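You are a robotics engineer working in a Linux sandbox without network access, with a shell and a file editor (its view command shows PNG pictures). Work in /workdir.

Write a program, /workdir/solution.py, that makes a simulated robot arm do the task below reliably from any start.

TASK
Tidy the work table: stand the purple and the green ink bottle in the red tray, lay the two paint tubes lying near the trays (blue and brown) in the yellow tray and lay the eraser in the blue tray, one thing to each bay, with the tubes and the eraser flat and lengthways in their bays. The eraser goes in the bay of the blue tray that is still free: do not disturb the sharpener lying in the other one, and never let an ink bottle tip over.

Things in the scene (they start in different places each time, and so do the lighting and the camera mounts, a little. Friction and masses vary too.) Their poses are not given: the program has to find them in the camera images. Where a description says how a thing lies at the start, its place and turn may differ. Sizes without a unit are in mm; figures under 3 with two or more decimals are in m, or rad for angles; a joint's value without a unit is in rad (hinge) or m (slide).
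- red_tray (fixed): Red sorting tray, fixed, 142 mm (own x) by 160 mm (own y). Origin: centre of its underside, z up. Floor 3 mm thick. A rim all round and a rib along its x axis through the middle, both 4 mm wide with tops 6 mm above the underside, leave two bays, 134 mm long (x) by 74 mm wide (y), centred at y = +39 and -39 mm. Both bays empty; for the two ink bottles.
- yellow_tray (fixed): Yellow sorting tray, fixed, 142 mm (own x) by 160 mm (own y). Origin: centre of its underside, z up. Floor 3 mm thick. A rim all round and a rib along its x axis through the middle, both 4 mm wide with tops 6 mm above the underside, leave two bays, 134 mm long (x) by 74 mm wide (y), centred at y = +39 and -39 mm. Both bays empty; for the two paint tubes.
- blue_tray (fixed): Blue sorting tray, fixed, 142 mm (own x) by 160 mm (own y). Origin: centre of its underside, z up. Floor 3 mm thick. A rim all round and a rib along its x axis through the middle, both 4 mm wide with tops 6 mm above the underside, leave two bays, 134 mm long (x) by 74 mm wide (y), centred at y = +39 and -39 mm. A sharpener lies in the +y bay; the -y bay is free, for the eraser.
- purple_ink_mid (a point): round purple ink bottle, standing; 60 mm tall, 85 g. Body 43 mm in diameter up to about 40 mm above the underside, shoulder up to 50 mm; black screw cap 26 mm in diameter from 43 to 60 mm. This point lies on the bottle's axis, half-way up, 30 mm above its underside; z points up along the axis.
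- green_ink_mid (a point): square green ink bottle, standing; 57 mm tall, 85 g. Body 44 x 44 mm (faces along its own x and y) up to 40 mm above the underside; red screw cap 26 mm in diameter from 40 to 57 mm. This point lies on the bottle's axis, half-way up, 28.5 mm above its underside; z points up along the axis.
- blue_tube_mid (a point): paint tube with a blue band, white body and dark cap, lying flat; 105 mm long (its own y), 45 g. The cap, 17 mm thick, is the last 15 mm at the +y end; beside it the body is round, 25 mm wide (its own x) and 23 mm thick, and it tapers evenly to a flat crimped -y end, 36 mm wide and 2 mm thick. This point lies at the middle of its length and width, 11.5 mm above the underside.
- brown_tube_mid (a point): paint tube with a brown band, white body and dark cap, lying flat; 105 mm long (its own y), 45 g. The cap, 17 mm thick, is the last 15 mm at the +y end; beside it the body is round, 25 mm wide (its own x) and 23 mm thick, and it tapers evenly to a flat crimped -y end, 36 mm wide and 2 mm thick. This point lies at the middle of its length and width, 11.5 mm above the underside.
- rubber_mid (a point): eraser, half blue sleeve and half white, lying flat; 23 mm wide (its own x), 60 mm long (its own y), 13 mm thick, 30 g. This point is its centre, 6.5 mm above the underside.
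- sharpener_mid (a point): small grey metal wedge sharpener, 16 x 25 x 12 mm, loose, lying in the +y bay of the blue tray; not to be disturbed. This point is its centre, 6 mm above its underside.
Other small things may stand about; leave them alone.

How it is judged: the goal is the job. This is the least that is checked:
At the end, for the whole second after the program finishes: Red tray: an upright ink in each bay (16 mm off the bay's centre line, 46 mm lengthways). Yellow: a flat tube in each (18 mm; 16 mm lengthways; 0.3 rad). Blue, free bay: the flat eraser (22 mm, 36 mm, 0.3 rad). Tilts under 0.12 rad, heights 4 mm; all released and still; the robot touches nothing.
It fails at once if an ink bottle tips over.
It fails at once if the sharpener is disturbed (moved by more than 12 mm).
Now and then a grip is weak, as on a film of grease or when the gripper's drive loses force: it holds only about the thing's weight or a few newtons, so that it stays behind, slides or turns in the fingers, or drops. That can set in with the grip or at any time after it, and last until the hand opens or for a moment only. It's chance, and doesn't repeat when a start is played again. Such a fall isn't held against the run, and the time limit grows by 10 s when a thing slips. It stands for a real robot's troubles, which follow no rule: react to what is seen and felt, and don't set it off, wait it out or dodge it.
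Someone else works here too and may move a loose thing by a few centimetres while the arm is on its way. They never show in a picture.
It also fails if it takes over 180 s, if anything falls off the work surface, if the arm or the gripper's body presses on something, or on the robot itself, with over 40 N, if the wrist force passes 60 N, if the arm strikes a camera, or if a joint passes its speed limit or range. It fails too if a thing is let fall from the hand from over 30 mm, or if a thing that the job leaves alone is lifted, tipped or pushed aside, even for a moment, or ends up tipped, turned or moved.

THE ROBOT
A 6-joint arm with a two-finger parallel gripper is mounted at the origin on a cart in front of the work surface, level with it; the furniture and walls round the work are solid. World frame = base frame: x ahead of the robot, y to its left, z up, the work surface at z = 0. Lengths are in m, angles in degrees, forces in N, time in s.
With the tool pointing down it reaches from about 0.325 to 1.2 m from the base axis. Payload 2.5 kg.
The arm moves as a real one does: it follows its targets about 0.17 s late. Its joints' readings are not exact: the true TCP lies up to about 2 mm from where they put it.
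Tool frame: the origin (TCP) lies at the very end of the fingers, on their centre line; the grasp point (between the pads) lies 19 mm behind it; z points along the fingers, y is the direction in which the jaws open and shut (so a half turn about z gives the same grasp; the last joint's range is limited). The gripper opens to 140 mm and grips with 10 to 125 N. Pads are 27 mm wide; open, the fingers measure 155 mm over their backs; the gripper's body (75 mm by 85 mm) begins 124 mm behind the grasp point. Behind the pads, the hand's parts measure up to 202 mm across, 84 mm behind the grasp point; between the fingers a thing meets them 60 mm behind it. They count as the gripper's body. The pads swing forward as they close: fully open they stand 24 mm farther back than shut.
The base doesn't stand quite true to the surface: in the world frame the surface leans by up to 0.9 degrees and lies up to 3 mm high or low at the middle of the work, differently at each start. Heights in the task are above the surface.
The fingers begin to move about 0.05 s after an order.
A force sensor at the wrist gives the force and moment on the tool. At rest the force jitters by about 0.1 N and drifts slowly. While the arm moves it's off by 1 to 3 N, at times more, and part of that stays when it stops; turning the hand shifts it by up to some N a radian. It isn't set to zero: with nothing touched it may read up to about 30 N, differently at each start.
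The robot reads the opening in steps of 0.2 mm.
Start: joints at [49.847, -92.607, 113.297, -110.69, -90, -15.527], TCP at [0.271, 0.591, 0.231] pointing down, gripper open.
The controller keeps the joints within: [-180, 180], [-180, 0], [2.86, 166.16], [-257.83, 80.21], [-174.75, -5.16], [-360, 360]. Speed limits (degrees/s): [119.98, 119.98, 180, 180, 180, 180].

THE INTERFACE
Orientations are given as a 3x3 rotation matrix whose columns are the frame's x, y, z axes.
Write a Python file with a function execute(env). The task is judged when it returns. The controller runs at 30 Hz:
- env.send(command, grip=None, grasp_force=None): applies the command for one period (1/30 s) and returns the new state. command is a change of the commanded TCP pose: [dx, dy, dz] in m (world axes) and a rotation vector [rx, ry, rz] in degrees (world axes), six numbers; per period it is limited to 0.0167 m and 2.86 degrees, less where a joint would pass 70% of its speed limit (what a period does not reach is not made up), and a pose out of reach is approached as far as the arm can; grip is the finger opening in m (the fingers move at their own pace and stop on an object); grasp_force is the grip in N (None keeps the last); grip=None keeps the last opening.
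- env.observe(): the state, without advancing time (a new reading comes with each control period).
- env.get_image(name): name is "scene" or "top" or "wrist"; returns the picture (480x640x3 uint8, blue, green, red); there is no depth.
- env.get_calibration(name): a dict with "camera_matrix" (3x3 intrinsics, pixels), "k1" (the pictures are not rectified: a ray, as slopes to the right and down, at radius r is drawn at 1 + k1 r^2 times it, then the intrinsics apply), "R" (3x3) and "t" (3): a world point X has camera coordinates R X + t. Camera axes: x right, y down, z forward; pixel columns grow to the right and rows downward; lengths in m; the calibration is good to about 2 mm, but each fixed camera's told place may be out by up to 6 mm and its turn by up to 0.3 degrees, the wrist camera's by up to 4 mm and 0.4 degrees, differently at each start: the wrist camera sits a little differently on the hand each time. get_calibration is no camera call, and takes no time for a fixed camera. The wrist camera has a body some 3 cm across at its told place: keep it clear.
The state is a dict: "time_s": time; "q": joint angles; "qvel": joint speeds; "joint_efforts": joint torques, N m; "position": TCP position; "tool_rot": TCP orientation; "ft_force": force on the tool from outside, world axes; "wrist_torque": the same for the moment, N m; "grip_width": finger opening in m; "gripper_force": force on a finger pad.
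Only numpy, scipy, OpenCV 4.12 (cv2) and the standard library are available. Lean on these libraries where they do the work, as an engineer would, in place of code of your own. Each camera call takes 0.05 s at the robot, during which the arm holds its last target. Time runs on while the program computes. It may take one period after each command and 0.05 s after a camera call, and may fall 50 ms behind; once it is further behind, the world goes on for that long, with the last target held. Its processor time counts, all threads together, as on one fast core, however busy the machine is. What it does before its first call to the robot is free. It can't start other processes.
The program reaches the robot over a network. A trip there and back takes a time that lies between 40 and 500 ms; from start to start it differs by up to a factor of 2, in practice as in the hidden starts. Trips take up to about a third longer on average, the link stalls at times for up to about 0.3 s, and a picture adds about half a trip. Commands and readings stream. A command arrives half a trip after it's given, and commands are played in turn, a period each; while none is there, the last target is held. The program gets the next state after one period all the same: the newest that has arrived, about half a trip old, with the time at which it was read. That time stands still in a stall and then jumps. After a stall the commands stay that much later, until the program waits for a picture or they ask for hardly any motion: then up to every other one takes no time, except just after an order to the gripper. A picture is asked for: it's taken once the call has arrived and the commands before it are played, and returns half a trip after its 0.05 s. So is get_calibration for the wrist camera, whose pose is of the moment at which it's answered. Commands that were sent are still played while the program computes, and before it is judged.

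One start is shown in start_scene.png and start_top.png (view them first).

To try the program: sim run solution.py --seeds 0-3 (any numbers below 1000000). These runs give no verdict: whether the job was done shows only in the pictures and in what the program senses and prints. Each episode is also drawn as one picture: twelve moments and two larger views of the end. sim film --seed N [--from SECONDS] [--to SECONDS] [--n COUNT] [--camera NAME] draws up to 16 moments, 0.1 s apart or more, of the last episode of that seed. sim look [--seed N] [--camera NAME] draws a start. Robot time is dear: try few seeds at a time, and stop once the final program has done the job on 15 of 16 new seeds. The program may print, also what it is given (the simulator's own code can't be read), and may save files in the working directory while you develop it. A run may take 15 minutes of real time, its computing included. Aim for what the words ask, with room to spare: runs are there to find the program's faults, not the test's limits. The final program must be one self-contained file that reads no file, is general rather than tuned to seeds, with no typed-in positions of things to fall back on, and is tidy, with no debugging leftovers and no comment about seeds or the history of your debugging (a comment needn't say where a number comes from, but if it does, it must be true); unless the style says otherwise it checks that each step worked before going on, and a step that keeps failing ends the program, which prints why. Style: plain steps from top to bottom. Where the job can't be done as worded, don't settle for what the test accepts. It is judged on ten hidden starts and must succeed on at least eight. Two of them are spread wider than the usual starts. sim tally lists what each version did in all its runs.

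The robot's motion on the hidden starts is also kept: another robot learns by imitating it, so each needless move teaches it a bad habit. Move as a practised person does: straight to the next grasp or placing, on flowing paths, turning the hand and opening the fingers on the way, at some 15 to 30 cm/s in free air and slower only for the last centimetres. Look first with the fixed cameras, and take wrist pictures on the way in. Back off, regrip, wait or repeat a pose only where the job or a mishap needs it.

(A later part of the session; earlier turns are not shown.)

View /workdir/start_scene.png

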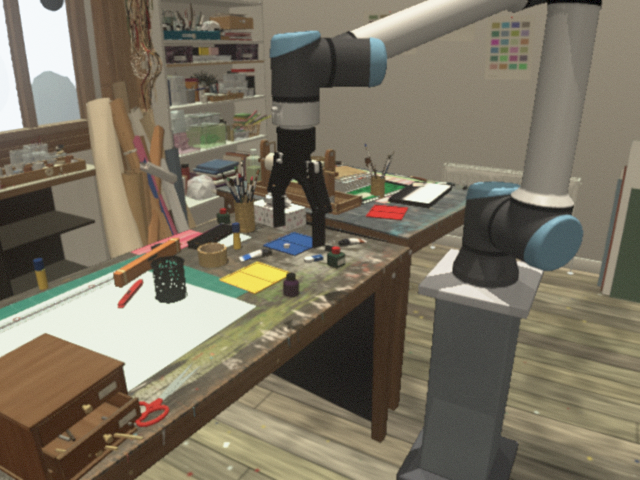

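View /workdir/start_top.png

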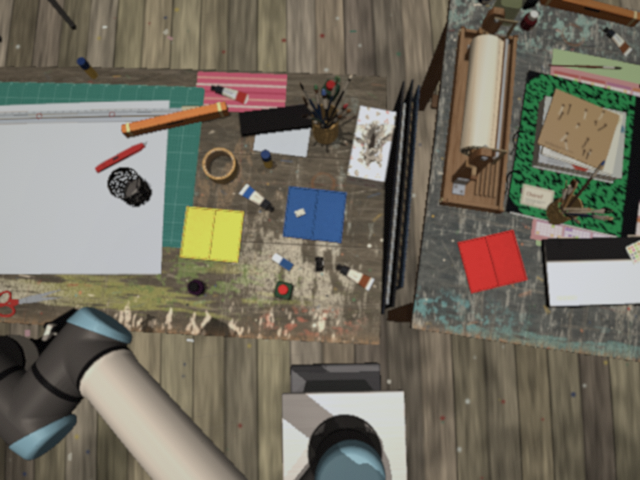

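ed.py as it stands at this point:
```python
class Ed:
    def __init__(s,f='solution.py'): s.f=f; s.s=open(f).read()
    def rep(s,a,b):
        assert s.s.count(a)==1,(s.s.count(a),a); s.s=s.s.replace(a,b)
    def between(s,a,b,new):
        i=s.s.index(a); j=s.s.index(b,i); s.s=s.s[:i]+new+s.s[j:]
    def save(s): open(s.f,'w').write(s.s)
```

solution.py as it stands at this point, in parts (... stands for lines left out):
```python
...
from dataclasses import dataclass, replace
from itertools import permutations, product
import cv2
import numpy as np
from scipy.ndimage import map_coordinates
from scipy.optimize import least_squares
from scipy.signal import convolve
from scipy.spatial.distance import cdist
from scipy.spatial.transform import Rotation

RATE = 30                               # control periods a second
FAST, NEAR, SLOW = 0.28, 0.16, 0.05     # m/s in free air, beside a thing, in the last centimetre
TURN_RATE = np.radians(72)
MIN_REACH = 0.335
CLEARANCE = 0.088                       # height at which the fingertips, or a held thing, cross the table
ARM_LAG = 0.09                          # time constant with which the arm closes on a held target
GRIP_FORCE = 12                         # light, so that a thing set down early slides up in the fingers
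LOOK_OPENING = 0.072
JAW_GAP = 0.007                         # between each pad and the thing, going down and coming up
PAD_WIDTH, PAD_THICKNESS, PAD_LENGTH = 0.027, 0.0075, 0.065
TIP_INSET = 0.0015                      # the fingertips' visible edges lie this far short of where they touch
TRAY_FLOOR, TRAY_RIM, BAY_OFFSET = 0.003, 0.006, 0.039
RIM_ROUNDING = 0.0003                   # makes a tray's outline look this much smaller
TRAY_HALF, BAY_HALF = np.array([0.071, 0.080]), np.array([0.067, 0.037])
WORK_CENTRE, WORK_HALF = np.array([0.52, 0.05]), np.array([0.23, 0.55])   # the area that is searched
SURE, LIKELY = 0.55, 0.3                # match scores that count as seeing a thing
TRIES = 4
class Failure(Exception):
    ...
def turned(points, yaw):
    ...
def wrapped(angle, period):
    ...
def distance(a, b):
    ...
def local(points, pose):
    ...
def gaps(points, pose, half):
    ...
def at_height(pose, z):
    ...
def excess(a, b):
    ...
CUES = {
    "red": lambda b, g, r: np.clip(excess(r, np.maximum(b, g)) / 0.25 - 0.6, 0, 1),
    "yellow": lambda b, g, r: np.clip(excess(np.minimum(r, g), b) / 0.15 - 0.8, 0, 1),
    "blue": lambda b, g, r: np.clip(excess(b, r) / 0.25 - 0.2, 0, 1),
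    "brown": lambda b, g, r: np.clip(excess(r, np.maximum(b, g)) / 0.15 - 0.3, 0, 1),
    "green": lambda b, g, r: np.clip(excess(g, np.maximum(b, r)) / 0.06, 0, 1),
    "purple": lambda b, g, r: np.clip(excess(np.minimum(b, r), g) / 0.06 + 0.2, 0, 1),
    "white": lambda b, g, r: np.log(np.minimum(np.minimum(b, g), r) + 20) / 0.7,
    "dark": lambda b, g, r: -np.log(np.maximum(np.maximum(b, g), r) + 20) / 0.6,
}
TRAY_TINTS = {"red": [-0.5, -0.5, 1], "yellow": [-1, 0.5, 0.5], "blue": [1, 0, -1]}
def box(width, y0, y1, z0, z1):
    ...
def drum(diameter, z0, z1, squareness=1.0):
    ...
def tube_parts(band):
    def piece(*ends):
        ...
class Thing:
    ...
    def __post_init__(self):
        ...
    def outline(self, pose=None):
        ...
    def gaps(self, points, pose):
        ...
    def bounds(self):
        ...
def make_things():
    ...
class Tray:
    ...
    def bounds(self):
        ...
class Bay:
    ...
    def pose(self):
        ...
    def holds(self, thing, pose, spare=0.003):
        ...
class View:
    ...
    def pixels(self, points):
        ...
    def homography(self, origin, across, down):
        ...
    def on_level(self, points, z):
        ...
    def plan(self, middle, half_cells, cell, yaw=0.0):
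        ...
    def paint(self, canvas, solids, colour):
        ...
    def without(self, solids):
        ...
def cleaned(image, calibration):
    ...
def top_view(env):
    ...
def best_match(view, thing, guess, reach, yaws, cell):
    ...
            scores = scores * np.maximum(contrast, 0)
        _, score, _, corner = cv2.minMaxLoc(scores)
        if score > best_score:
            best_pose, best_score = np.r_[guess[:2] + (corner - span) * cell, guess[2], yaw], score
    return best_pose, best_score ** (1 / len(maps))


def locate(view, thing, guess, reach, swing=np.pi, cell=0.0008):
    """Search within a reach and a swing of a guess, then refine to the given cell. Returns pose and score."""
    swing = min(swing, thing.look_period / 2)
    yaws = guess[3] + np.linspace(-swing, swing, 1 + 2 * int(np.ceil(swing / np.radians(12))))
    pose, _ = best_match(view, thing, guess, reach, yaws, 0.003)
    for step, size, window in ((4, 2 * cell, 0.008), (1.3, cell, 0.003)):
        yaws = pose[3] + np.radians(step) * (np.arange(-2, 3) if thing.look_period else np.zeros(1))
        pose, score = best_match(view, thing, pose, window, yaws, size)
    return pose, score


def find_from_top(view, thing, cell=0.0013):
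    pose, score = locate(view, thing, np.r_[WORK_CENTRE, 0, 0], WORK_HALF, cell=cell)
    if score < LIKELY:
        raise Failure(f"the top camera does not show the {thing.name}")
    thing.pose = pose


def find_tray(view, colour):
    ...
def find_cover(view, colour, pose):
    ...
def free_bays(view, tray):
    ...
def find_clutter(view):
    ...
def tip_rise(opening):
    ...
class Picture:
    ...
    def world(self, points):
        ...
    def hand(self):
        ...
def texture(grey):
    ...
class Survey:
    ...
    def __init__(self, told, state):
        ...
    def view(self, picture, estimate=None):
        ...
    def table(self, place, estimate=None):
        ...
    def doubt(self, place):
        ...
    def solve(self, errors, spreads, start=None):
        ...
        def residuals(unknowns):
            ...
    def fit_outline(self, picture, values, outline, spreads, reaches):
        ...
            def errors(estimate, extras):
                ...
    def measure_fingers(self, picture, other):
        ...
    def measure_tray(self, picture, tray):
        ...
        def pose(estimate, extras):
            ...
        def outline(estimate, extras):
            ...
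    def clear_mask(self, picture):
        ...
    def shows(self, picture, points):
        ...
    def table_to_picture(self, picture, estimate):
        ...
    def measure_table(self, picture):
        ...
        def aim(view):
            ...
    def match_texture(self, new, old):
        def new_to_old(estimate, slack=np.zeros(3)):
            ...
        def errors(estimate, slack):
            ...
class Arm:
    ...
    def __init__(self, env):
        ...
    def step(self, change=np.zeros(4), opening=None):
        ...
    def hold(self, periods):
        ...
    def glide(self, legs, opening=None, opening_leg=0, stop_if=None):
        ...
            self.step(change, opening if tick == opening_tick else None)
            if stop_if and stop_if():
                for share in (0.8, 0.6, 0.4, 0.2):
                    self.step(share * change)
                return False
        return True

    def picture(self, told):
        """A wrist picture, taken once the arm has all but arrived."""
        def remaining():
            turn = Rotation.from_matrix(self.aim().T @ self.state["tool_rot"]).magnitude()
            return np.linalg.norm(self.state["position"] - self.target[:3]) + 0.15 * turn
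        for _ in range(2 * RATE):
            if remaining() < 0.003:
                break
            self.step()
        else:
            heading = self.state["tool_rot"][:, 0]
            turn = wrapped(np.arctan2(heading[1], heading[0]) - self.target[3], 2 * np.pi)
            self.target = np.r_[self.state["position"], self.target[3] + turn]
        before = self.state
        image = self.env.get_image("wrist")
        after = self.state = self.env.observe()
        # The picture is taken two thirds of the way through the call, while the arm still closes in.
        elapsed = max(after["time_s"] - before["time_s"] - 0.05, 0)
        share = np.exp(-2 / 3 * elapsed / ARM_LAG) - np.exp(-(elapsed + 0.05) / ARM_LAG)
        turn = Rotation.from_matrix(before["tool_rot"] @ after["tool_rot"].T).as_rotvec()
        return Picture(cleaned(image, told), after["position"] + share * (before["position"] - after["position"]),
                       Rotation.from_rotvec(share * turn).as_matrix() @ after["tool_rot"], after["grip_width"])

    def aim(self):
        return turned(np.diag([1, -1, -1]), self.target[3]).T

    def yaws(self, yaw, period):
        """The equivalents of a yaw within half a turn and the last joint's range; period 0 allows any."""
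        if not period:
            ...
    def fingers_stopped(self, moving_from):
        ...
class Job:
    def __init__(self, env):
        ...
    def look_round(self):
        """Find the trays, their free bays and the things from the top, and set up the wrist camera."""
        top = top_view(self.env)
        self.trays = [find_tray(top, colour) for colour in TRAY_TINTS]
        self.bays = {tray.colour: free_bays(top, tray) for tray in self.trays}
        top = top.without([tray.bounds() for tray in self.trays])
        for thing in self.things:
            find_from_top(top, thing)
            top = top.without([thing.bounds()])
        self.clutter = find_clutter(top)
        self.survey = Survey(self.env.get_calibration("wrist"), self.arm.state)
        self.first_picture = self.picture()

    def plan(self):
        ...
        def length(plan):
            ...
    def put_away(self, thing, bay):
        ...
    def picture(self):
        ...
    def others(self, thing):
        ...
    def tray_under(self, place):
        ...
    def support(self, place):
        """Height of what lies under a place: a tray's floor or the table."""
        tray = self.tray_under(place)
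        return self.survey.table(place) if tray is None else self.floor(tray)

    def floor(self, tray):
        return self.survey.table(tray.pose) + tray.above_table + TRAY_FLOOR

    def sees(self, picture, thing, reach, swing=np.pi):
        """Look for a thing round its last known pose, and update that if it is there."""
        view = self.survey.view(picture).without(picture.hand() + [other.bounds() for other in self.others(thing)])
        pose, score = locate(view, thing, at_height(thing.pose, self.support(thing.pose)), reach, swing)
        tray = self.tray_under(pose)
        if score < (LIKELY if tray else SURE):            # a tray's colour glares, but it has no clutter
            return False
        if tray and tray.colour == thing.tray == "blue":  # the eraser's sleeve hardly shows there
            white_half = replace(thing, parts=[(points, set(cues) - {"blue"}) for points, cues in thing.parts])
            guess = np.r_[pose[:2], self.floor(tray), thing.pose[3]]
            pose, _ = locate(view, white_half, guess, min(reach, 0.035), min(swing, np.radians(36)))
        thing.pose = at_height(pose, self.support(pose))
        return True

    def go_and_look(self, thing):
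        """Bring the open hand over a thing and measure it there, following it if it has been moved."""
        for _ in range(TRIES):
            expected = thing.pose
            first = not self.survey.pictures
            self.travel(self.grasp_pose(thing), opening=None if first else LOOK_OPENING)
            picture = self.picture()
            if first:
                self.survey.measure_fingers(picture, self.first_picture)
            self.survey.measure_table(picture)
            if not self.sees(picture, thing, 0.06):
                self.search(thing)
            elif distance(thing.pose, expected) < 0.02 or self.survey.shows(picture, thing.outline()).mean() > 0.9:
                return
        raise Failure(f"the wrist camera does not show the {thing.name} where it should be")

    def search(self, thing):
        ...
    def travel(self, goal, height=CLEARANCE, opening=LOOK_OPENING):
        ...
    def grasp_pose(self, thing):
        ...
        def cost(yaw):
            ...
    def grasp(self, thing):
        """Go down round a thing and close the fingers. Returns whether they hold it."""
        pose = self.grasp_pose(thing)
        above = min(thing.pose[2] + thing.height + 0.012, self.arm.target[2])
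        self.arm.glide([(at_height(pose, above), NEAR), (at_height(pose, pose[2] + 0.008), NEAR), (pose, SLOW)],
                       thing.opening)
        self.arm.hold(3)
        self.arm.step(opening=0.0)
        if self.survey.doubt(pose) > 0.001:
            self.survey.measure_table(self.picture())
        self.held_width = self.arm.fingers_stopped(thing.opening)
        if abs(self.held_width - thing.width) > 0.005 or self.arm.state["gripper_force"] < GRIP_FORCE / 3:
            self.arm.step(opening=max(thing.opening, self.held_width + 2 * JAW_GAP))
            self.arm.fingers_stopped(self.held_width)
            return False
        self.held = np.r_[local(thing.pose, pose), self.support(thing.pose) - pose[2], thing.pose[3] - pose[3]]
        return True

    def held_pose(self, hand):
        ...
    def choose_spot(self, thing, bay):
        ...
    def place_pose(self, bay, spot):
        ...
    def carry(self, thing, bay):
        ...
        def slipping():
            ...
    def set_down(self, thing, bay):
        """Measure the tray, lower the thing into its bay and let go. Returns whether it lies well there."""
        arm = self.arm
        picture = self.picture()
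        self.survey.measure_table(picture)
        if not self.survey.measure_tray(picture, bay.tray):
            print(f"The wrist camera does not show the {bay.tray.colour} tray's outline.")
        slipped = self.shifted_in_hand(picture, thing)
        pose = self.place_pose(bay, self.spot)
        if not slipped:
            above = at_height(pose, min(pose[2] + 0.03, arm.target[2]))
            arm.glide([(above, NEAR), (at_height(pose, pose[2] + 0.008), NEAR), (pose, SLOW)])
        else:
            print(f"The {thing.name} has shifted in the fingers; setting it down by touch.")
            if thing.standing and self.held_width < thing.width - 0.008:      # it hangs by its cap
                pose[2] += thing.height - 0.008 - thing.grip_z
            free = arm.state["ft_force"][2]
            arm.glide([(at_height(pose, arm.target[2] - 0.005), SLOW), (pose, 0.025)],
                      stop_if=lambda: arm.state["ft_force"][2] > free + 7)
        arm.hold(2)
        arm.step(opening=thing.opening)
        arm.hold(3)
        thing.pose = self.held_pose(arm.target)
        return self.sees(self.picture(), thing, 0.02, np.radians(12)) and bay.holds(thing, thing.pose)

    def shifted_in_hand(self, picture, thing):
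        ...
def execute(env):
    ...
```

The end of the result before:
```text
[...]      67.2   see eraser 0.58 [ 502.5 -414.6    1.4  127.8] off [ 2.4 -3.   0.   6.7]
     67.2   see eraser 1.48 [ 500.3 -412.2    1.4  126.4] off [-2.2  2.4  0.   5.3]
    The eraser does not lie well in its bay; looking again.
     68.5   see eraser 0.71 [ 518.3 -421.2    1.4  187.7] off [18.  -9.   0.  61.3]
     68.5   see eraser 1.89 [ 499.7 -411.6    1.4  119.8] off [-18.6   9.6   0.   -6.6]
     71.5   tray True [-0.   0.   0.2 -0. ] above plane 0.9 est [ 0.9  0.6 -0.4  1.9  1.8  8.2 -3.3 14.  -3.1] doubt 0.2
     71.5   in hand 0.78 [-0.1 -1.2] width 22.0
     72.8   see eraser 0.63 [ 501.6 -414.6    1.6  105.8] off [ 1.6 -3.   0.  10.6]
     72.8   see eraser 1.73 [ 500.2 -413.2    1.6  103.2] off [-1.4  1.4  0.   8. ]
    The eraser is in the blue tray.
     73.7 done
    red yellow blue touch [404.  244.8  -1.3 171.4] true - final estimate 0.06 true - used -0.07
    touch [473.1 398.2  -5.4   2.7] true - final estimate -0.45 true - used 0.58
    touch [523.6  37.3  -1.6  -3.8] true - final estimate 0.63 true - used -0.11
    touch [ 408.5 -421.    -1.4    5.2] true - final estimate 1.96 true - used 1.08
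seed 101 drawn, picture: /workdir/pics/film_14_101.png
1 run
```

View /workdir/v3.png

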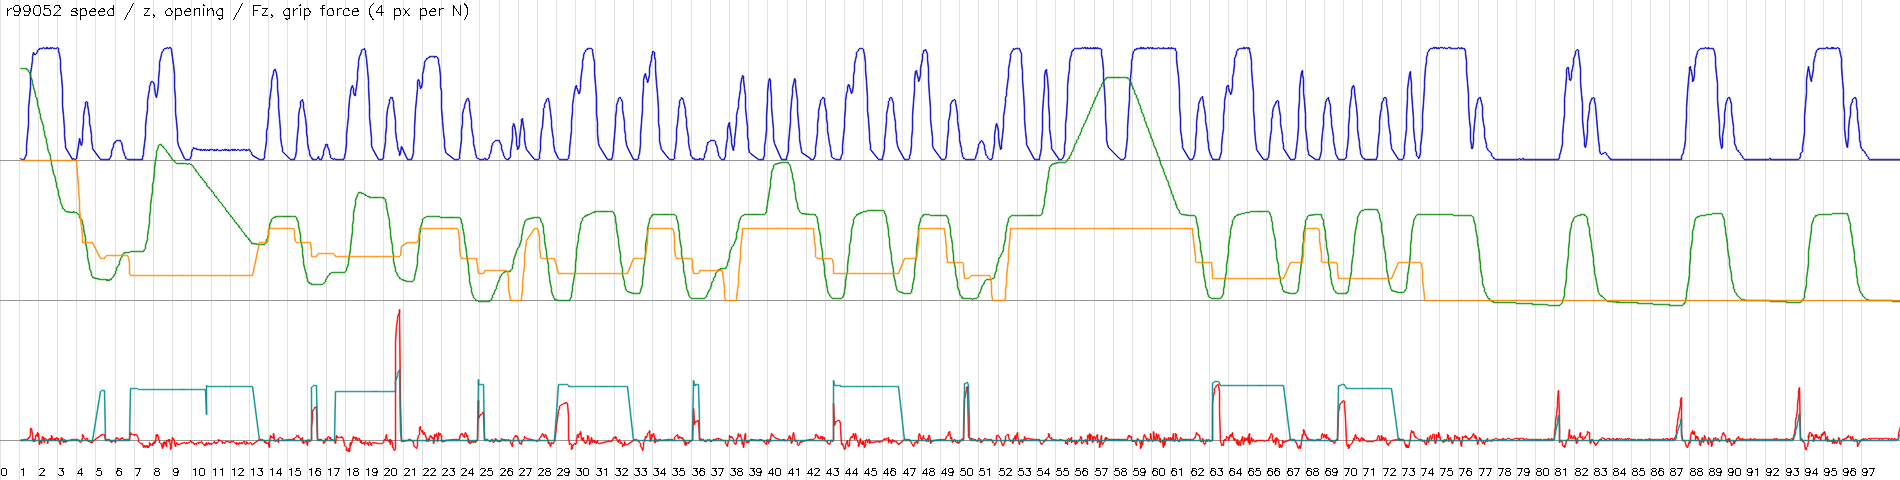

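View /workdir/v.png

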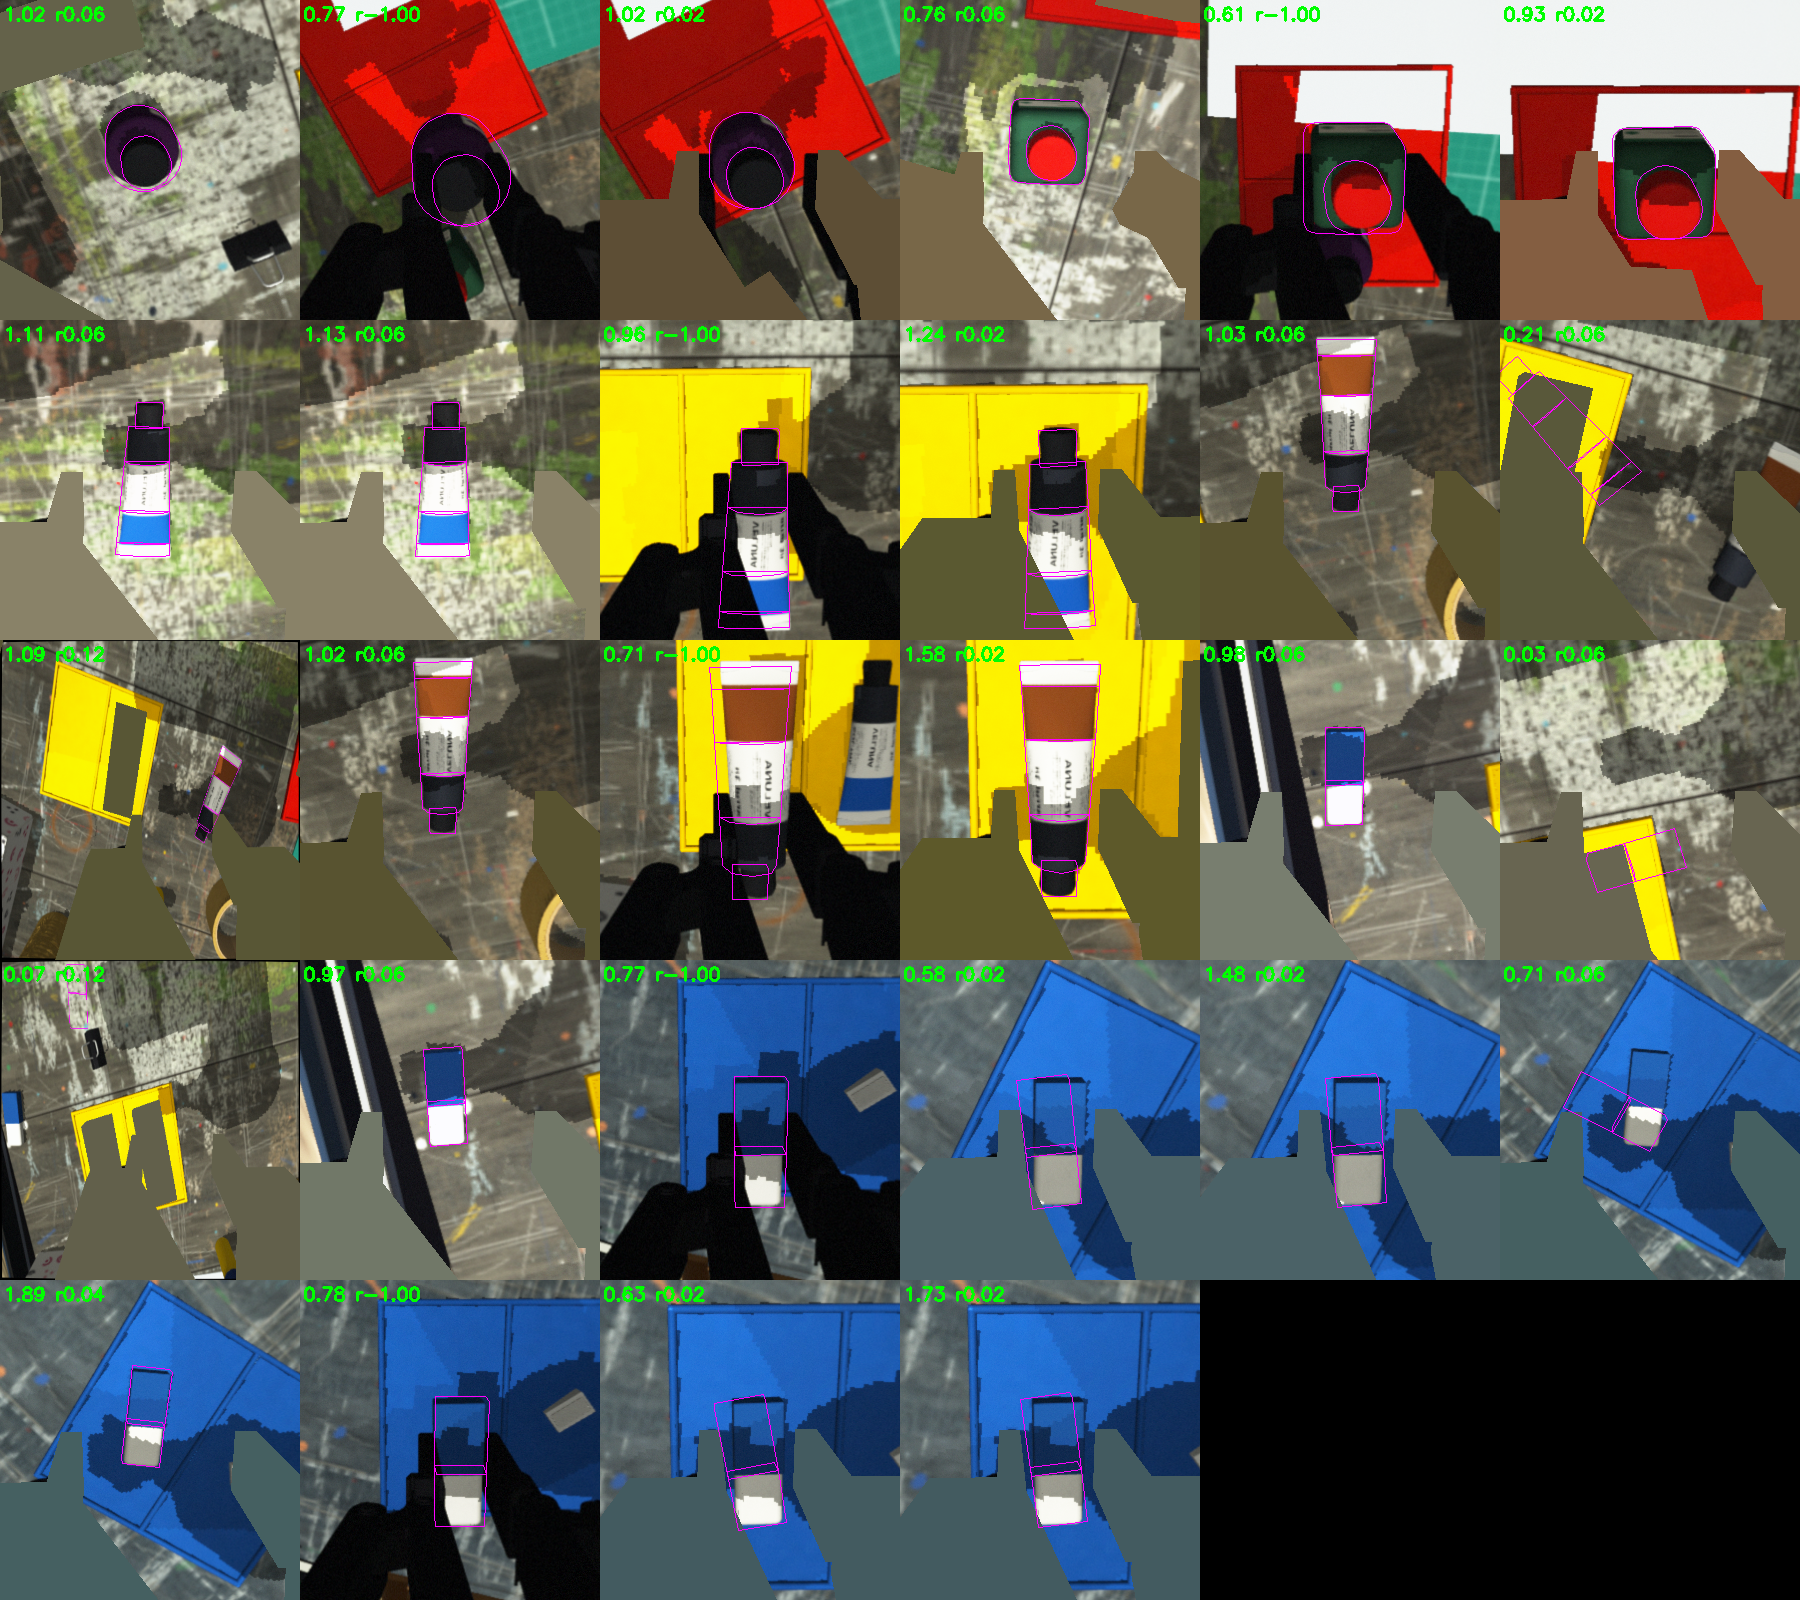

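```bash
cd /workdir; python3 - <<'E'
from ed import Ed
e=Ed()
e.rep("GRIP_FORCE = 12 ","GRIP_FORCE = 10 ")
e.rep("< GRIP_FORCE / 3","< GRIP_FORCE / 2")
e.between("    swing = min(swing, thing.look_period / 2)","def find_from_top",'''    sweep = min(swing, thing.look_period / 2)
    yaws = guess[3] + np.linspace(-sweep, sweep, 1 + 2 * int(np.ceil(sweep / np.radians(12))))
    pose, _ = best_match(view, thing, guess, reach, yaws, 0.003)
    for step, size, window in ((4, 2 * cell, 0.008), (1.3, cell, 0.003)):
        yaws = pose[3] + np.radians(step) * (np.arange(-2, 3) if thing.look_period else np.zeros(1))
        pose, score = best_match(view, thing, pose, window, yaws.clip(guess[3] - swing, guess[3] + swing), size)
    return pose, score


''')
e.rep("reach, swing=np.pi, cell=0.0008):","reach, swing=np.inf, cell=0.0008):")
e.rep("def sees(self, picture, thing, reach, swing=np.pi):","def sees(self, picture, thing, reach, swing=np.inf):")
e.rep("min(swing, np.radians(36)))","min(swing / 3, np.radians(36)))")
e.rep("0.02, np.radians(12))","0.02, np.radians(20))")
e.between("    def picture(self, told):","        before = self.state",'''    def settle(self):
        """Wait until the arm has all but arrived. If it never does, go on from where it is."""
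        aim = turned(np.diag([1, -1, -1]), self.target[3]).T
        for _ in range(2 * RATE):
            turn = Rotation.from_matrix(self.state["tool_rot"] @ aim.T).as_rotvec()[2]
            if np.linalg.norm(self.state["position"] - self.target[:3]) + 0.15 * abs(turn) < 0.003:
                return
            self.step()
        self.target = np.r_[self.state["position"], self.target[3] + turn]

    def picture(self, told):
        """A wrist picture at the target."""
        self.settle()
''')
e.between("    def aim(self):","    def yaws(","")
e.rep("""            self.picture()
            find_from_top(top_view(self.env).without([other.bounds() for other in self.others(thing)]), thing)
""","""            self.arm.settle()
            known = [other.bounds() for other in self.trays + self.others(thing)]
            find_from_top(top_view(self.env).without(known), thing)
""")
e.save()
E
cat solution.py; awk 'length>120' solution.py; python3 -m pyflakes solution.py 2>&1 | head
```

```text
"""Tidy the work table: inks to the red tray, paint tubes to the yellow, eraser to the blue.

The top camera finds the trays and the things roughly. The wrist camera measures each one
again on the way in, and with it the height of the table: the arm is too stiff to feel for it.
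Lengths are in metres, angles in radians. A pose is (x, y, z, yaw).
"""
from dataclasses import dataclass, replace
from itertools import permutations, product

import cv2
import numpy as np
from scipy.ndimage import map_coordinates
from scipy.optimize import least_squares
from scipy.signal import convolve
from scipy.spatial.distance import cdist
from scipy.spatial.transform import Rotation

RATE = 30                               # control periods a second
FAST, NEAR, SLOW = 0.28, 0.16, 0.05     # m/s in free air, beside a thing, in the last centimetre
TURN_RATE = np.radians(72)
MIN_REACH = 0.335
CLEARANCE = 0.088                       # height at which the fingertips, or a held thing, cross the table
ARM_LAG = 0.09                          # time constant with which the arm closes on a held target
GRIP_FORCE = 10                         # light, so that a thing set down early slides up in the fingers
LOOK_OPENING = 0.072
JAW_GAP = 0.007                         # between each pad and the thing, going down and coming up
PAD_WIDTH, PAD_THICKNESS, PAD_LENGTH = 0.027, 0.0075, 0.065
TIP_INSET = 0.0015                      # the fingertips' visible edges lie this far short of where they touch
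TRAY_FLOOR, TRAY_RIM, BAY_OFFSET = 0.003, 0.006, 0.039
RIM_ROUNDING = 0.0003                   # makes a tray's outline look this much smaller
TRAY_HALF, BAY_HALF = np.array([0.071, 0.080]), np.array([0.067, 0.037])
WORK_CENTRE, WORK_HALF = np.array([0.52, 0.05]), np.array([0.23, 0.55])   # the area that is searched
SURE, LIKELY = 0.55, 0.3                # match scores that count as seeing a thing
TRIES = 4


class Failure(Exception):
    """A step that cannot be made to work."""


def turned(points, yaw):
    """Points (2-D or 3-D) turned about the vertical."""
    points = np.asarray(points, float)
    cos, sin, size = np.cos(yaw), np.sin(yaw), points.shape[-1]
    return points @ np.array([[cos, sin, 0], [-sin, cos, 0], [0, 0, 1]])[:size, :size]


def wrapped(angle, period):
    return (angle + period / 2) % period - period / 2


def distance(a, b):
    return np.linalg.norm(a[:2] - b[:2])


def local(points, pose):
    """x and y of points in the frame of a pose."""
    return turned(np.asarray(points)[..., :2] - pose[:2], -pose[3])


def gaps(points, pose, half):
    """Distances from points to a rectangle lying at a pose; zero inside it."""
    return np.linalg.norm(np.maximum(np.abs(local(points, pose)) - half, 0), axis=-1)


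def at_height(pose, z):
    return np.r_[pose[:2], z, pose[3]]


# ---------------------------------------------------------------- what things look like

def excess(a, b):
    return (a - b) / (a + b + 20)


# Each cue maps blue, green and red values to a number that rises by about 1 on such a surface.
CUES = {
    "red": lambda b, g, r: np.clip(excess(r, np.maximum(b, g)) / 0.25 - 0.6, 0, 1),
    "yellow": lambda b, g, r: np.clip(excess(np.minimum(r, g), b) / 0.15 - 0.8, 0, 1),
    "blue": lambda b, g, r: np.clip(excess(b, r) / 0.25 - 0.2, 0, 1),
    "brown": lambda b, g, r: np.clip(excess(r, np.maximum(b, g)) / 0.15 - 0.3, 0, 1),
    "green": lambda b, g, r: np.clip(excess(g, np.maximum(b, r)) / 0.06, 0, 1),
    "purple": lambda b, g, r: np.clip(excess(np.minimum(b, r), g) / 0.06 + 0.2, 0, 1),
    "white": lambda b, g, r: np.log(np.minimum(np.minimum(b, g), r) + 20) / 0.7,
    "dark": lambda b, g, r: -np.log(np.maximum(np.maximum(b, g), r) + 20) / 0.6,
}
TRAY_TINTS = {"red": [-0.5, -0.5, 1], "yellow": [-1, 0.5, 0.5], "blue": [1, 0, -1]}


def box(width, y0, y1, z0, z1):
    return np.array(list(product((-width / 2, width / 2), (y0, y1), (z0, z1))))


def drum(diameter, z0, z1, squareness=1.0):
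    angles = np.linspace(0, 2 * np.pi, 24, endpoint=False)
    ring = np.c_[np.cos(angles), np.sin(angles)]
    ring = np.sign(ring) * np.abs(ring) ** (1 / squareness) * diameter / 2
    return np.array([(x, y, z) for x, y in ring for z in (z0, z1)])


def tube_parts(band):
    def piece(*ends):
        widths = np.interp(ends, [-0.0525, 0.0375], [0.036, 0.025])
        tops = np.interp(ends, [-0.0525, 0.0375], [0.002, 0.023])
        return np.array([(w / 2 * np.cos(a), y, top / 2 * (1 + np.sin(a)))
                         for y, w, top in zip(ends, widths, tops) for a in np.linspace(0, np.pi, 5)])
    return [(piece(-0.0525, -0.043), ["white"]), (piece(-0.043, -0.0195), [band]),
            (piece(-0.0195, 0.015), ["white"]), (piece(0.015, 0.0375), ["dark"]),
            (box(0.016, 0.0375, 0.0525, 0.010, 0.016), ["dark"])]


@dataclass(eq=False)
class Thing:
    """A loose thing. Its origin is underneath it, and the jaws close along its own x."""
    name: str
    parts: list                  # convex solids in drawing order, each with the cues it shows
    look_period: float           # turn after which it looks the same; 0 if it is round
    tray: str = ""
    width: float = 0.0           # between the pads
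    grip_y: float = 0.0          # middle of the pads along its own y
    grip_z: float = 0.004        # fingertips above its underside
    play: tuple = (0, 0)         # how far from a bay's middle it may lie, along and across
    standing: bool = False
    pose: np.ndarray = None

    def __post_init__(self):
        self.points = np.vstack([points for points, _ in self.parts])
        self.half, self.height = np.abs(self.points[:, :2]).max(0), self.points[:, 2].max()
        self.opening = self.width + 2 * JAW_GAP
        self.fingers_half = np.array([PAD_WIDTH / 2, self.opening / 2 + PAD_THICKNESS])

    def outline(self, pose=None):
        pose = self.pose if pose is None else pose
        return turned(self.points, pose[3]) + pose[:3]

    def gaps(self, points, pose):
        """Distances from points to the ground it covers at a pose."""
        points = local(points, pose)
        return np.min([np.linalg.norm(points - np.clip(points, part[:, :2].min(0), part[:, :2].max(0)), axis=-1)
                       for part, _ in self.parts], axis=0)

    def bounds(self):
        """Corners of a box round it where it lies."""
        x, y = self.half + 0.003
        return turned(box(2 * x, -y, y, 0, self.height), self.pose[3]) + self.pose[:3]


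def make_things():
    """The five things, the most distinctive first."""
    ink = dict(tray="red", grip_z=0.020, play=(0.046, 0.016), standing=True)
    tube = dict(tray="yellow", width=0.028, grip_y=0.018, play=(0.016, 0.018))
    return [
        Thing("green ink", [(drum(0.044, 0.008, 0.038, 4), ["green", "dark"]),
                            (drum(0.026, 0.040, 0.057), ["red"])], np.pi / 2, width=0.044, **ink),
        Thing("blue tube", tube_parts("blue"), 2 * np.pi, **tube),
        Thing("brown tube", tube_parts("brown"), 2 * np.pi, **tube),
        Thing("purple ink", [(drum(0.043, 0.004, 0.041), ["purple", "dark"]),
                             (drum(0.026, 0.046, 0.060), ["dark"])], 0, width=0.043, **ink),
        Thing("eraser", [(box(0.023, -0.030, -0.004, 0.002, 0.013), ["white"]),
                         (box(0.023, -0.004, 0.030, 0.002, 0.013), ["blue"])], 2 * np.pi,
              tray="blue", width=0.023, play=(0.036, 0.022)),
    ]


@dataclass(eq=False)
class Tray:
    colour: str
    pose: np.ndarray
    cover: np.ndarray            # points in its own frame over which something tall stands
    above_table: float = 0.0     # its measured height less the table's estimated one

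    def bounds(self):
        x, y = TRAY_HALF + 0.003
        return turned(box(2 * x, -y, y, 0, TRAY_RIM), self.pose[3]) + self.pose[:3]


@dataclass(eq=False)
class Bay:
    tray: Tray
    side: int                    # +1 or -1 along the tray's y

    @property
    def pose(self):
        return self.tray.pose + np.r_[turned([0, self.side * BAY_OFFSET, TRAY_FLOOR], self.tray.pose[3]), 0]

    def holds(self, thing, pose, spare=0.003):
        """Whether a thing at a pose is lengthways in the bay and off its rim, with room to spare."""
        bay = self.pose
        reach = np.abs(local(thing.outline(pose), bay)).max(0)
        askew = 0 if thing.standing else wrapped(pose[3] + np.pi / 2 - bay[3], np.pi)
        return (all(np.abs(local(pose, bay)) + spare < thing.play) and all(reach + spare / 2 < BAY_HALF)
                and abs(askew) + spare / 0.05 < 0.3)


# ---------------------------------------------------------------- finding things in a picture

@dataclass
class View:
    """A picture without lens distortion. The columns of `axes` are the camera's axes."""
    image: np.ndarray
    matrix: np.ndarray
    axes: np.ndarray
    centre: np.ndarray

    def pixels(self, points):
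        scaled = (points - self.centre) @ self.axes @ self.matrix.T
        return scaled[..., :2] / scaled[..., 2:]

    def homography(self, origin, across, down):
        """Takes (i, j) to the pixel that shows origin + i * across + j * down."""
        return self.matrix @ self.axes.T @ np.c_[across, down, origin - self.centre]

    def on_level(self, points, z):
        """Where points appear to lie on the level z."""
        rays = points - self.centre
        return self.centre[:2] + rays[:, :2] * (z - self.centre[2]) / rays[:, 2:]

    def plan(self, middle, half_cells, cell, yaw=0.0):
        """Blue, green and red of the level through a point, from straight above; columns run along x."""
        across, down = turned([[cell, 0, 0], [0, cell, 0]], yaw)
        to_picture = self.homography(middle - half_cells[0] * across - half_cells[1] * down, across, down)
        patch = cv2.warpPerspective(self.image, to_picture, tuple(2 * half_cells + 1),
                                    flags=cv2.INTER_LINEAR | cv2.WARP_INVERSE_MAP, borderMode=cv2.BORDER_REPLICATE)
        return cv2.split(patch.astype(np.float32))

    def paint(self, canvas, solids, colour):
        for points in solids:
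            cv2.fillConvexPoly(canvas, cv2.convexHull(np.rint(self.pixels(points)).astype(np.int32)), colour)
        return canvas

    def without(self, solids):
        """A copy with convex solids painted over in the picture's usual colour."""
        usual = np.median(self.image[::8, ::8].reshape(-1, 3), axis=0).tolist()
        return View(self.paint(self.image.copy(), solids, usual), self.matrix, self.axes, self.centre)


def cleaned(image, calibration):
    """A picture without its lens distortion and its veil of glare."""
    veil = np.percentile(image[::4, ::4].reshape(-1, 3), 0.5, axis=0)
    image = cv2.subtract(image, (*0.7 * veil, 0))
    return cv2.undistort(image, calibration["camera_matrix"], np.array([calibration["k1"], 0, 0, 0]))


def top_view(env):
    image, told = env.get_image("top"), env.get_calibration("top")
    return View(cleaned(image, told), told["camera_matrix"], told["R"].T, -told["R"].T @ told["t"])


def best_match(view, thing, guess, reach, yaws, cell):
    """The pose near a guess at which each of the thing's cues stands out most from its surroundings."""
    level = guess[2] + thing.height / 2
    rim = max(2, round(0.005 / cell))
    half = int((np.linalg.norm(thing.half) + 0.2 * thing.height) / cell) + rim
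    span = np.ceil(np.broadcast_to(reach, 2) / cell).astype(int)
    channels = view.plan(np.r_[guess[:2], level], span + half, cell)
    maps = {cue: CUES[cue](*channels) for _, cues in thing.parts for cue in cues}
    disc = cv2.getStructuringElement(cv2.MORPH_ELLIPSE, (2 * rim + 1, 2 * rim + 1))
    best_pose, best_score = np.array(guess), 0.0
    for yaw in yaws:
        drawing = np.zeros((2 * half + 1, 2 * half + 1), np.uint8)
        for number, (points, _) in enumerate(thing.parts, 1):
            outline = (view.on_level(turned(points, yaw) + guess[:3], level) - guess[:2]) / cell + half
            cv2.fillConvexPoly(drawing, cv2.convexHull(np.rint(16 * outline).astype(np.int32)), number, shift=4)
        scores = 1.0
        for cue, values in maps.items():
            inside = np.array([0] + [cue in cues for _, cues in thing.parts], np.float32)[drawing]
            around = cv2.dilate(inside, disc) - inside
            contrast = cv2.matchTemplate(values, inside / inside.sum() - around / around.sum(), cv2.TM_CCORR)
            scores = scores * np.maximum(contrast, 0)
        _, score, _, corner = cv2.minMaxLoc(scores)
        if score > best_score:
            best_pose, best_score = np.r_[guess[:2] + (corner - span) * cell, guess[2], yaw], score
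    return best_pose, best_score ** (1 / len(maps))


def locate(view, thing, guess, reach, swing=np.inf, cell=0.0008):
    """Search within a reach and a swing of a guess, then refine to the given cell. Returns pose and score."""
    sweep = min(swing, thing.look_period / 2)
    yaws = guess[3] + np.linspace(-sweep, sweep, 1 + 2 * int(np.ceil(sweep / np.radians(12))))
    pose, _ = best_match(view, thing, guess, reach, yaws, 0.003)
    for step, size, window in ((4, 2 * cell, 0.008), (1.3, cell, 0.003)):
        yaws = pose[3] + np.radians(step) * (np.arange(-2, 3) if thing.look_period else np.zeros(1))
        pose, score = best_match(view, thing, pose, window, yaws.clip(guess[3] - swing, guess[3] + swing), size)
    return pose, score


def find_from_top(view, thing, cell=0.0013):
    pose, score = locate(view, thing, np.r_[WORK_CENTRE, 0, 0], WORK_HALF, cell=cell)
    if score < LIKELY:
        raise Failure(f"the top camera does not show the {thing.name}")
    thing.pose = pose


def find_tray(view, colour):
    """A tray is nearly square; its x axis is the one that points away from the robot."""
    slab = Thing(f"{colour} tray", [(box(2 * TRAY_HALF[0], -TRAY_HALF[1], TRAY_HALF[1], 0, TRAY_RIM), [colour])],
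                 np.pi / 2)
    find_from_top(view, slab, 0.002)
    return Tray(colour, slab.pose, find_cover(view, colour, slab.pose))


def find_cover(view, colour, pose):
    """What hides a tray's rim stands on it; a sheet of paper hides only the floor."""
    cell = 0.002
    half = (TRAY_HALF / cell).astype(int)
    tint = np.dstack(view.plan(np.r_[pose[:2], TRAY_RIM], half, cell, pose[3])) @ TRAY_TINTS[colour]
    usual = np.median(tint)
    _, patches = cv2.connectedComponents(np.uint8(cv2.dilate(tint, np.ones((5, 5), np.uint8)) < 0.2 * usual))
    on_rim = np.bincount(np.r_[patches[0], patches[-1], patches[:, 0], patches[:, -1]])
    hidden = np.uint8(np.isin(patches, 1 + np.flatnonzero(on_rim[1:] > 4)))
    hidden = cv2.dilate(hidden, np.ones((7, 7), np.uint8))
    return (2 * np.argwhere(hidden[::2, ::2])[:, ::-1] - half) * cell


def free_bays(view, tray):
    """A tray's bays, but for the one with the sharpener."""
    bays = [Bay(tray, 1), Bay(tray, -1)]
    if tray.colour != "blue":
        return bays
    sharpener = Thing("sharpener", [(drum(0.02, 0, 0.012), ["white"])], 0)
    left, right = (best_match(view, sharpener, bay.pose, BAY_HALF - 0.02, [0], 0.002)[1] for bay in bays)
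< truncated lines 322-579 >
...target = np.r_[self.state["position"], self.target[3] + turn]

    def picture(self, told):
        """A wrist picture at the target."""
        self.settle()
        before = self.state
        image = self.env.get_image("wrist")
        after = self.state = self.env.observe()
        # The picture is taken two thirds of the way through the call, while the arm still closes in.
        elapsed = max(after["time_s"] - before["time_s"] - 0.05, 0)
        share = np.exp(-2 / 3 * elapsed / ARM_LAG) - np.exp(-(elapsed + 0.05) / ARM_LAG)
        turn = Rotation.from_matrix(before["tool_rot"] @ after["tool_rot"].T).as_rotvec()
        return Picture(cleaned(image, told), after["position"] + share * (before["position"] - after["position"]),
                       Rotation.from_rotvec(share * turn).as_matrix() @ after["tool_rot"], after["grip_width"])

    def yaws(self, yaw, period):
        """The equivalents of a yaw within half a turn and the last joint's range; period 0 allows any."""
        if not period:
            yaw, period = self.target[3], np.radians(15)
        count = round(np.pi / period)
        yaws = self.target[3] + wrapped(yaw - self.target[3], period) + period * np.arange(-count, count + 1)
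        return yaws[np.abs(yaws) < 1.5 * np.pi]

    def fingers_stopped(self, moving_from):
        """Wait until the fingers have left an opening and come to rest; returns the new opening."""
        readings = []
        for _ in range(2 * RATE):
            now, width = self.state["time_s"], self.state["grip_width"]
            earlier = [old for time, old in readings if time < now - 0.05]
            if abs(width - moving_from) > 0.002 and earlier and abs(width - earlier[-1]) < 0.0005:
                break
            readings.append((now, width))
            self.step()
        return width


# ---------------------------------------------------------------- the job

class Job:
    def __init__(self, env):
        self.env = env
        self.things = make_things()
        self.arm = Arm(env)

    def look_round(self):
        """Find the trays, their free bays and the things from the top, and set up the wrist camera."""
        top = top_view(self.env)
        self.trays = [find_tray(top, colour) for colour in TRAY_TINTS]
        self.bays = {tray.colour: free_bays(top, tray) for tray in self.trays}
        top = top.without([tray.bounds() for tray in self.trays])
        for thing in self.things:
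            find_from_top(top, thing)
            top = top.without([thing.bounds()])
        self.clutter = find_clutter(top)
        self.survey = Survey(self.env.get_calibration("wrist"), self.arm.state)
        self.first_picture = self.picture()

    def plan(self):
        """Pairs of thing and bay in the order with the shortest path; the inks go first, out of the way."""
        inks = [thing for thing in self.things if thing.standing]
        rest = [thing for thing in self.things if not thing.standing]
        plans = []
        for first, then, *bays in product(permutations(inks), permutations(rest),
                                          *map(permutations, self.bays.values())):
            left = {colour: list(order) for colour, order in zip(self.bays, bays)}
            plans.append([(thing, left[thing.tray].pop()) for thing in first + then])

        def length(plan):
            stops = [self.arm.target] + [place.pose for pair in plan for place in pair]
            return sum(map(distance, stops, stops[1:]))
        return min(plans, key=length)

    def put_away(self, thing, bay):
        for _ in range(TRIES):
            self.go_and_look(thing)
            if bay.holds(thing, thing.pose):
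                return
            if not self.grasp(thing):
                print(f"The {thing.name} is not held firmly; looking again.")
            elif not self.carry(thing, bay):
                print(f"The {thing.name} slipped out of the fingers; looking for it.")
            elif self.set_down(thing, bay):
                print(f"The {thing.name} is in the {thing.tray} tray.")
                return
            else:
                print(f"The {thing.name} does not lie well in its bay; looking again.")
        raise Failure(f"the {thing.name} is not in its bay after {TRIES} tries")

    # -------- seeing

    def picture(self):
        return self.arm.picture(self.survey.told)

    def others(self, thing):
        return [other for other in self.things if other is not thing]

    def tray_under(self, place):
        return next((tray for tray in self.trays if gaps(place, tray.pose, TRAY_HALF) == 0), None)

    def support(self, place):
        """Height of what lies under a place: a tray's floor or the table."""
        tray = self.tray_under(place)
        return self.survey.table(place) if tray is None else self.floor(tray)

    def floor(self, tray):
        return self.survey.table(tray.pose) + tray.above_table + TRAY_FLOOR

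    def sees(self, picture, thing, reach, swing=np.inf):
        """Look for a thing round its last known pose, and update that if it is there."""
        view = self.survey.view(picture).without(picture.hand() + [other.bounds() for other in self.others(thing)])
        pose, score = locate(view, thing, at_height(thing.pose, self.support(thing.pose)), reach, swing)
        tray = self.tray_under(pose)
        if score < (LIKELY if tray else SURE):            # a tray's colour glares, but it has no clutter
            return False
        if tray and tray.colour == thing.tray == "blue":  # the eraser's sleeve hardly shows there
            white_half = replace(thing, parts=[(points, set(cues) - {"blue"}) for points, cues in thing.parts])
            guess = np.r_[pose[:2], self.floor(tray), thing.pose[3]]
            pose, _ = locate(view, white_half, guess, min(reach, 0.035), min(swing / 3, np.radians(36)))
        thing.pose = at_height(pose, self.support(pose))
        return True

    def go_and_look(self, thing):
        """Bring the open hand over a thing and measure it there, following it if it has been moved."""
        for _ in range(TRIES):
            expected = thing.pose
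            first = not self.survey.pictures
            self.travel(self.grasp_pose(thing), opening=None if first else LOOK_OPENING)
            picture = self.picture()
            if first:
                self.survey.measure_fingers(picture, self.first_picture)
            self.survey.measure_table(picture)
            if not self.sees(picture, thing, 0.06):
                self.search(thing)
            elif distance(thing.pose, expected) < 0.02 or self.survey.shows(picture, thing.outline()).mean() > 0.9:
                return
        raise Failure(f"the wrist camera does not show the {thing.name} where it should be")

    def search(self, thing):
        """Look for a lost thing from farther off, then with the top camera and the arm out of its way."""
        yaw = self.arm.target[3]
        self.travel(np.r_[thing.pose[:2] - turned([0.06, 0], yaw), 0, yaw], 0.14)
        if not self.sees(self.picture(), thing, 0.12):
            self.travel(np.r_[self.arm.home[:3], yaw], self.arm.home[2])
            self.arm.settle()
            known = [other.bounds() for other in self.trays + self.others(thing)]
            find_from_top(top_view(self.env).without(known), thing)

    # -------- moving

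    def travel(self, goal, height=CLEARANCE, opening=LOOK_OPENING):
        """Take the empty hand up from where it is and across to a height above a goal, opening on the way."""
        start = self.arm.target
        up = at_height(start, max(start[2], self.survey.table(start) + CLEARANCE))
        self.arm.glide([(up, FAST), (at_height(goal, self.survey.table(goal) + height), FAST)], opening, opening_leg=1)

    def grasp_pose(self, thing):
        """Where the hand takes a thing: little turning, the fingers clear of its neighbours and of tray rims."""
        place = thing.pose[:2] + turned([0, thing.grip_y], thing.pose[3])
        backs = np.array(list(product((-1, 0, 1), (-1, 1)))) * thing.fingers_half

        def cost(yaw):
            fingers = place + turned(backs, yaw)
            gap = min(cdist(fingers, self.clutter).min(initial=1) - 0.008,
                      *(other.gaps(fingers, other.pose).min() for other in self.others(thing)))
            return abs(yaw - self.arm.target[3]) + 150 * max(0.015 - gap, 0)
        yaw = min(self.arm.yaws(thing.pose[3] + np.pi / 2, min(thing.look_period, np.pi)), key=cost)
        z = thing.pose[2] + thing.grip_z
        if any(gaps(place + turned(backs, yaw), tray.pose, TRAY_HALF).min() < 0.01 for tray in self.trays):
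            z = max(z, self.survey.table(place) + TRAY_RIM + 0.0025)
        return np.r_[place, z, yaw]

    def grasp(self, thing):
        """Go down round a thing and close the fingers. Returns whether they hold it."""
        pose = self.grasp_pose(thing)
        above = min(thing.pose[2] + thing.height + 0.012, self.arm.target[2])
        self.arm.glide([(at_height(pose, above), NEAR), (at_height(pose, pose[2] + 0.008), NEAR), (pose, SLOW)],
                       thing.opening)
        self.arm.hold(3)
        self.arm.step(opening=0.0)
        if self.survey.doubt(pose) > 0.001:
            self.survey.measure_table(self.picture())
        self.held_width = self.arm.fingers_stopped(thing.opening)
        if abs(self.held_width - thing.width) > 0.005 or self.arm.state["gripper_force"] < GRIP_FORCE / 2:
            self.arm.step(opening=max(thing.opening, self.held_width + 2 * JAW_GAP))
            self.arm.fingers_stopped(self.held_width)
            return False
        self.held = np.r_[local(thing.pose, pose), self.support(thing.pose) - pose[2], thing.pose[3] - pose[3]]
        return True

    def held_pose(self, hand):
        """Where the held thing is for a pose of the hand."""
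        return hand + np.r_[turned(self.held[:3], hand[3]), self.held[3]]

    def choose_spot(self, thing, bay):
        """The held thing's pose in the frame of its bay: lengthways in the middle, with the least turning,
        unless that would bring it or the hand near something that stands on the tray."""
        cover = turned(bay.tray.cover, bay.pose[3]) + bay.tray.pose[:2]
        offsets = [(0, 0, 0)]
        if gaps(cover, bay.pose, BAY_HALF).min(initial=1) < 0.005:
            along, across = np.subtract(thing.play, 0.0051)[:, None] * np.linspace(-1, 1, 5)
            offsets = product(along, across, (-0.18, 0, 0.18))
        yaws = self.arm.yaws(bay.pose[3] + np.pi / 2 - self.held[3], min(thing.look_period, np.pi))
        costs = {}
        for (x, y, twist), yaw in product(offsets, yaws[np.abs(yaws - self.arm.target[3]) <= np.pi]):
            spot = (x, y, yaw + twist + self.held[3] - bay.pose[3])
            hand = self.place_pose(bay, spot)
            pose = self.held_pose(hand)
            if bay.holds(thing, pose, 0.005):
                gap = np.minimum(gaps(cover, hand, thing.fingers_half), thing.gaps(cover, pose))
                costs[spot] = (abs(yaw - self.arm.target[3]) + 10 * abs(x) + 40 * abs(y) + 3 * abs(twist)
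                               + (np.maximum(1 - gap / 0.012, 0) ** 3).sum())
        return min(costs, key=costs.get)

    def place_pose(self, bay, spot):
        """The hand's pose that has the held thing at a spot in a bay, a millimetre above the floor."""
        middle = bay.pose
        place = np.r_[middle[:2] + turned(spot[:2], middle[3]), self.floor(bay.tray) + 0.001]
        yaw = middle[3] + spot[2] - self.held[3]
        return np.r_[place - turned(self.held[:3], yaw), yaw]

    def carry(self, thing, bay):
        """Lift the thing and bring it over its bay. Returns False if it was lost on the way."""
        arm = self.arm
        self.spot = self.choose_spot(thing, bay)
        goal = self.place_pose(bay, self.spot)
        lift = CLEARANCE - 0.005
        start = arm.target
        last_held = [start]

        def slipping():
            if abs(arm.state["grip_width"] - self.held_width) < 0.004:
                last_held[0] = np.r_[arm.state["position"], arm.target[3]]
                return False
            return True
        for _ in range(TRIES):
            if arm.glide([(at_height(arm.target, start[2] + lift), 0.2), (at_height(goal, goal[2] + lift), FAST)],
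                         stop_if=slipping):
                return True
            self.held_width = arm.fingers_stopped(self.held_width)
            if self.held_width < 0.008:
                break
            lift += 0.03
        thing.pose = self.held_pose(0.65 * last_held[0] + 0.35 * arm.target)       # it flies on a little
        return False

    def set_down(self, thing, bay):
        """Measure the tray, lower the thing into its bay and let go. Returns whether it lies well there."""
        arm = self.arm
        picture = self.picture()
        self.survey.measure_table(picture)
        if not self.survey.measure_tray(picture, bay.tray):
            print(f"The wrist camera does not show the {bay.tray.colour} tray's outline.")
        slipped = self.shifted_in_hand(picture, thing)
        pose = self.place_pose(bay, self.spot)
        if not slipped:
            above = at_height(pose, min(pose[2] + 0.03, arm.target[2]))
            arm.glide([(above, NEAR), (at_height(pose, pose[2] + 0.008), NEAR), (pose, SLOW)])
        else:
            print(f"The {thing.name} has shifted in the fingers; setting it down by touch.")
            if thing.standing and self.held_width < thing.width - 0.008:      # it hangs by its cap
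                pose[2] += thing.height - 0.008 - thing.grip_z
            free = arm.state["ft_force"][2]
            arm.glide([(at_height(pose, arm.target[2] - 0.005), SLOW), (pose, 0.025)],
                      stop_if=lambda: arm.state["ft_force"][2] > free + 7)
        arm.hold(2)
        arm.step(opening=thing.opening)
        arm.hold(3)
        thing.pose = self.held_pose(arm.target)
        return self.sees(self.picture(), thing, 0.02, np.radians(20)) and bay.holds(thing, thing.pose)

    def shifted_in_hand(self, picture, thing):
        """Whether the held thing has moved since it was grasped; a slide along the pads is taken into account."""
        expected = self.held_pose(self.arm.target)
        seen, score = best_match(self.survey.view(picture), thing, expected, 0.025, [expected[3]], 0.0012)
        slide = turned(seen[:2] - expected[:2], -self.arm.target[3])[0]
        if score > LIKELY and abs(slide) > 0.004:
            self.held[0] += slide
        return score < LIKELY or abs(slide) > 0.004 or self.held_width < thing.width - 0.005


def execute(env):
    job = Job(env)
    try:
        job.look_round()
        for thing, bay in job.plan():
            job.put_away(thing, bay)
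        job.travel(job.arm.target, opening=None)
        job.arm.hold(6)
    except Failure as reason:
        print(f"Stopped: {reason}.")
```

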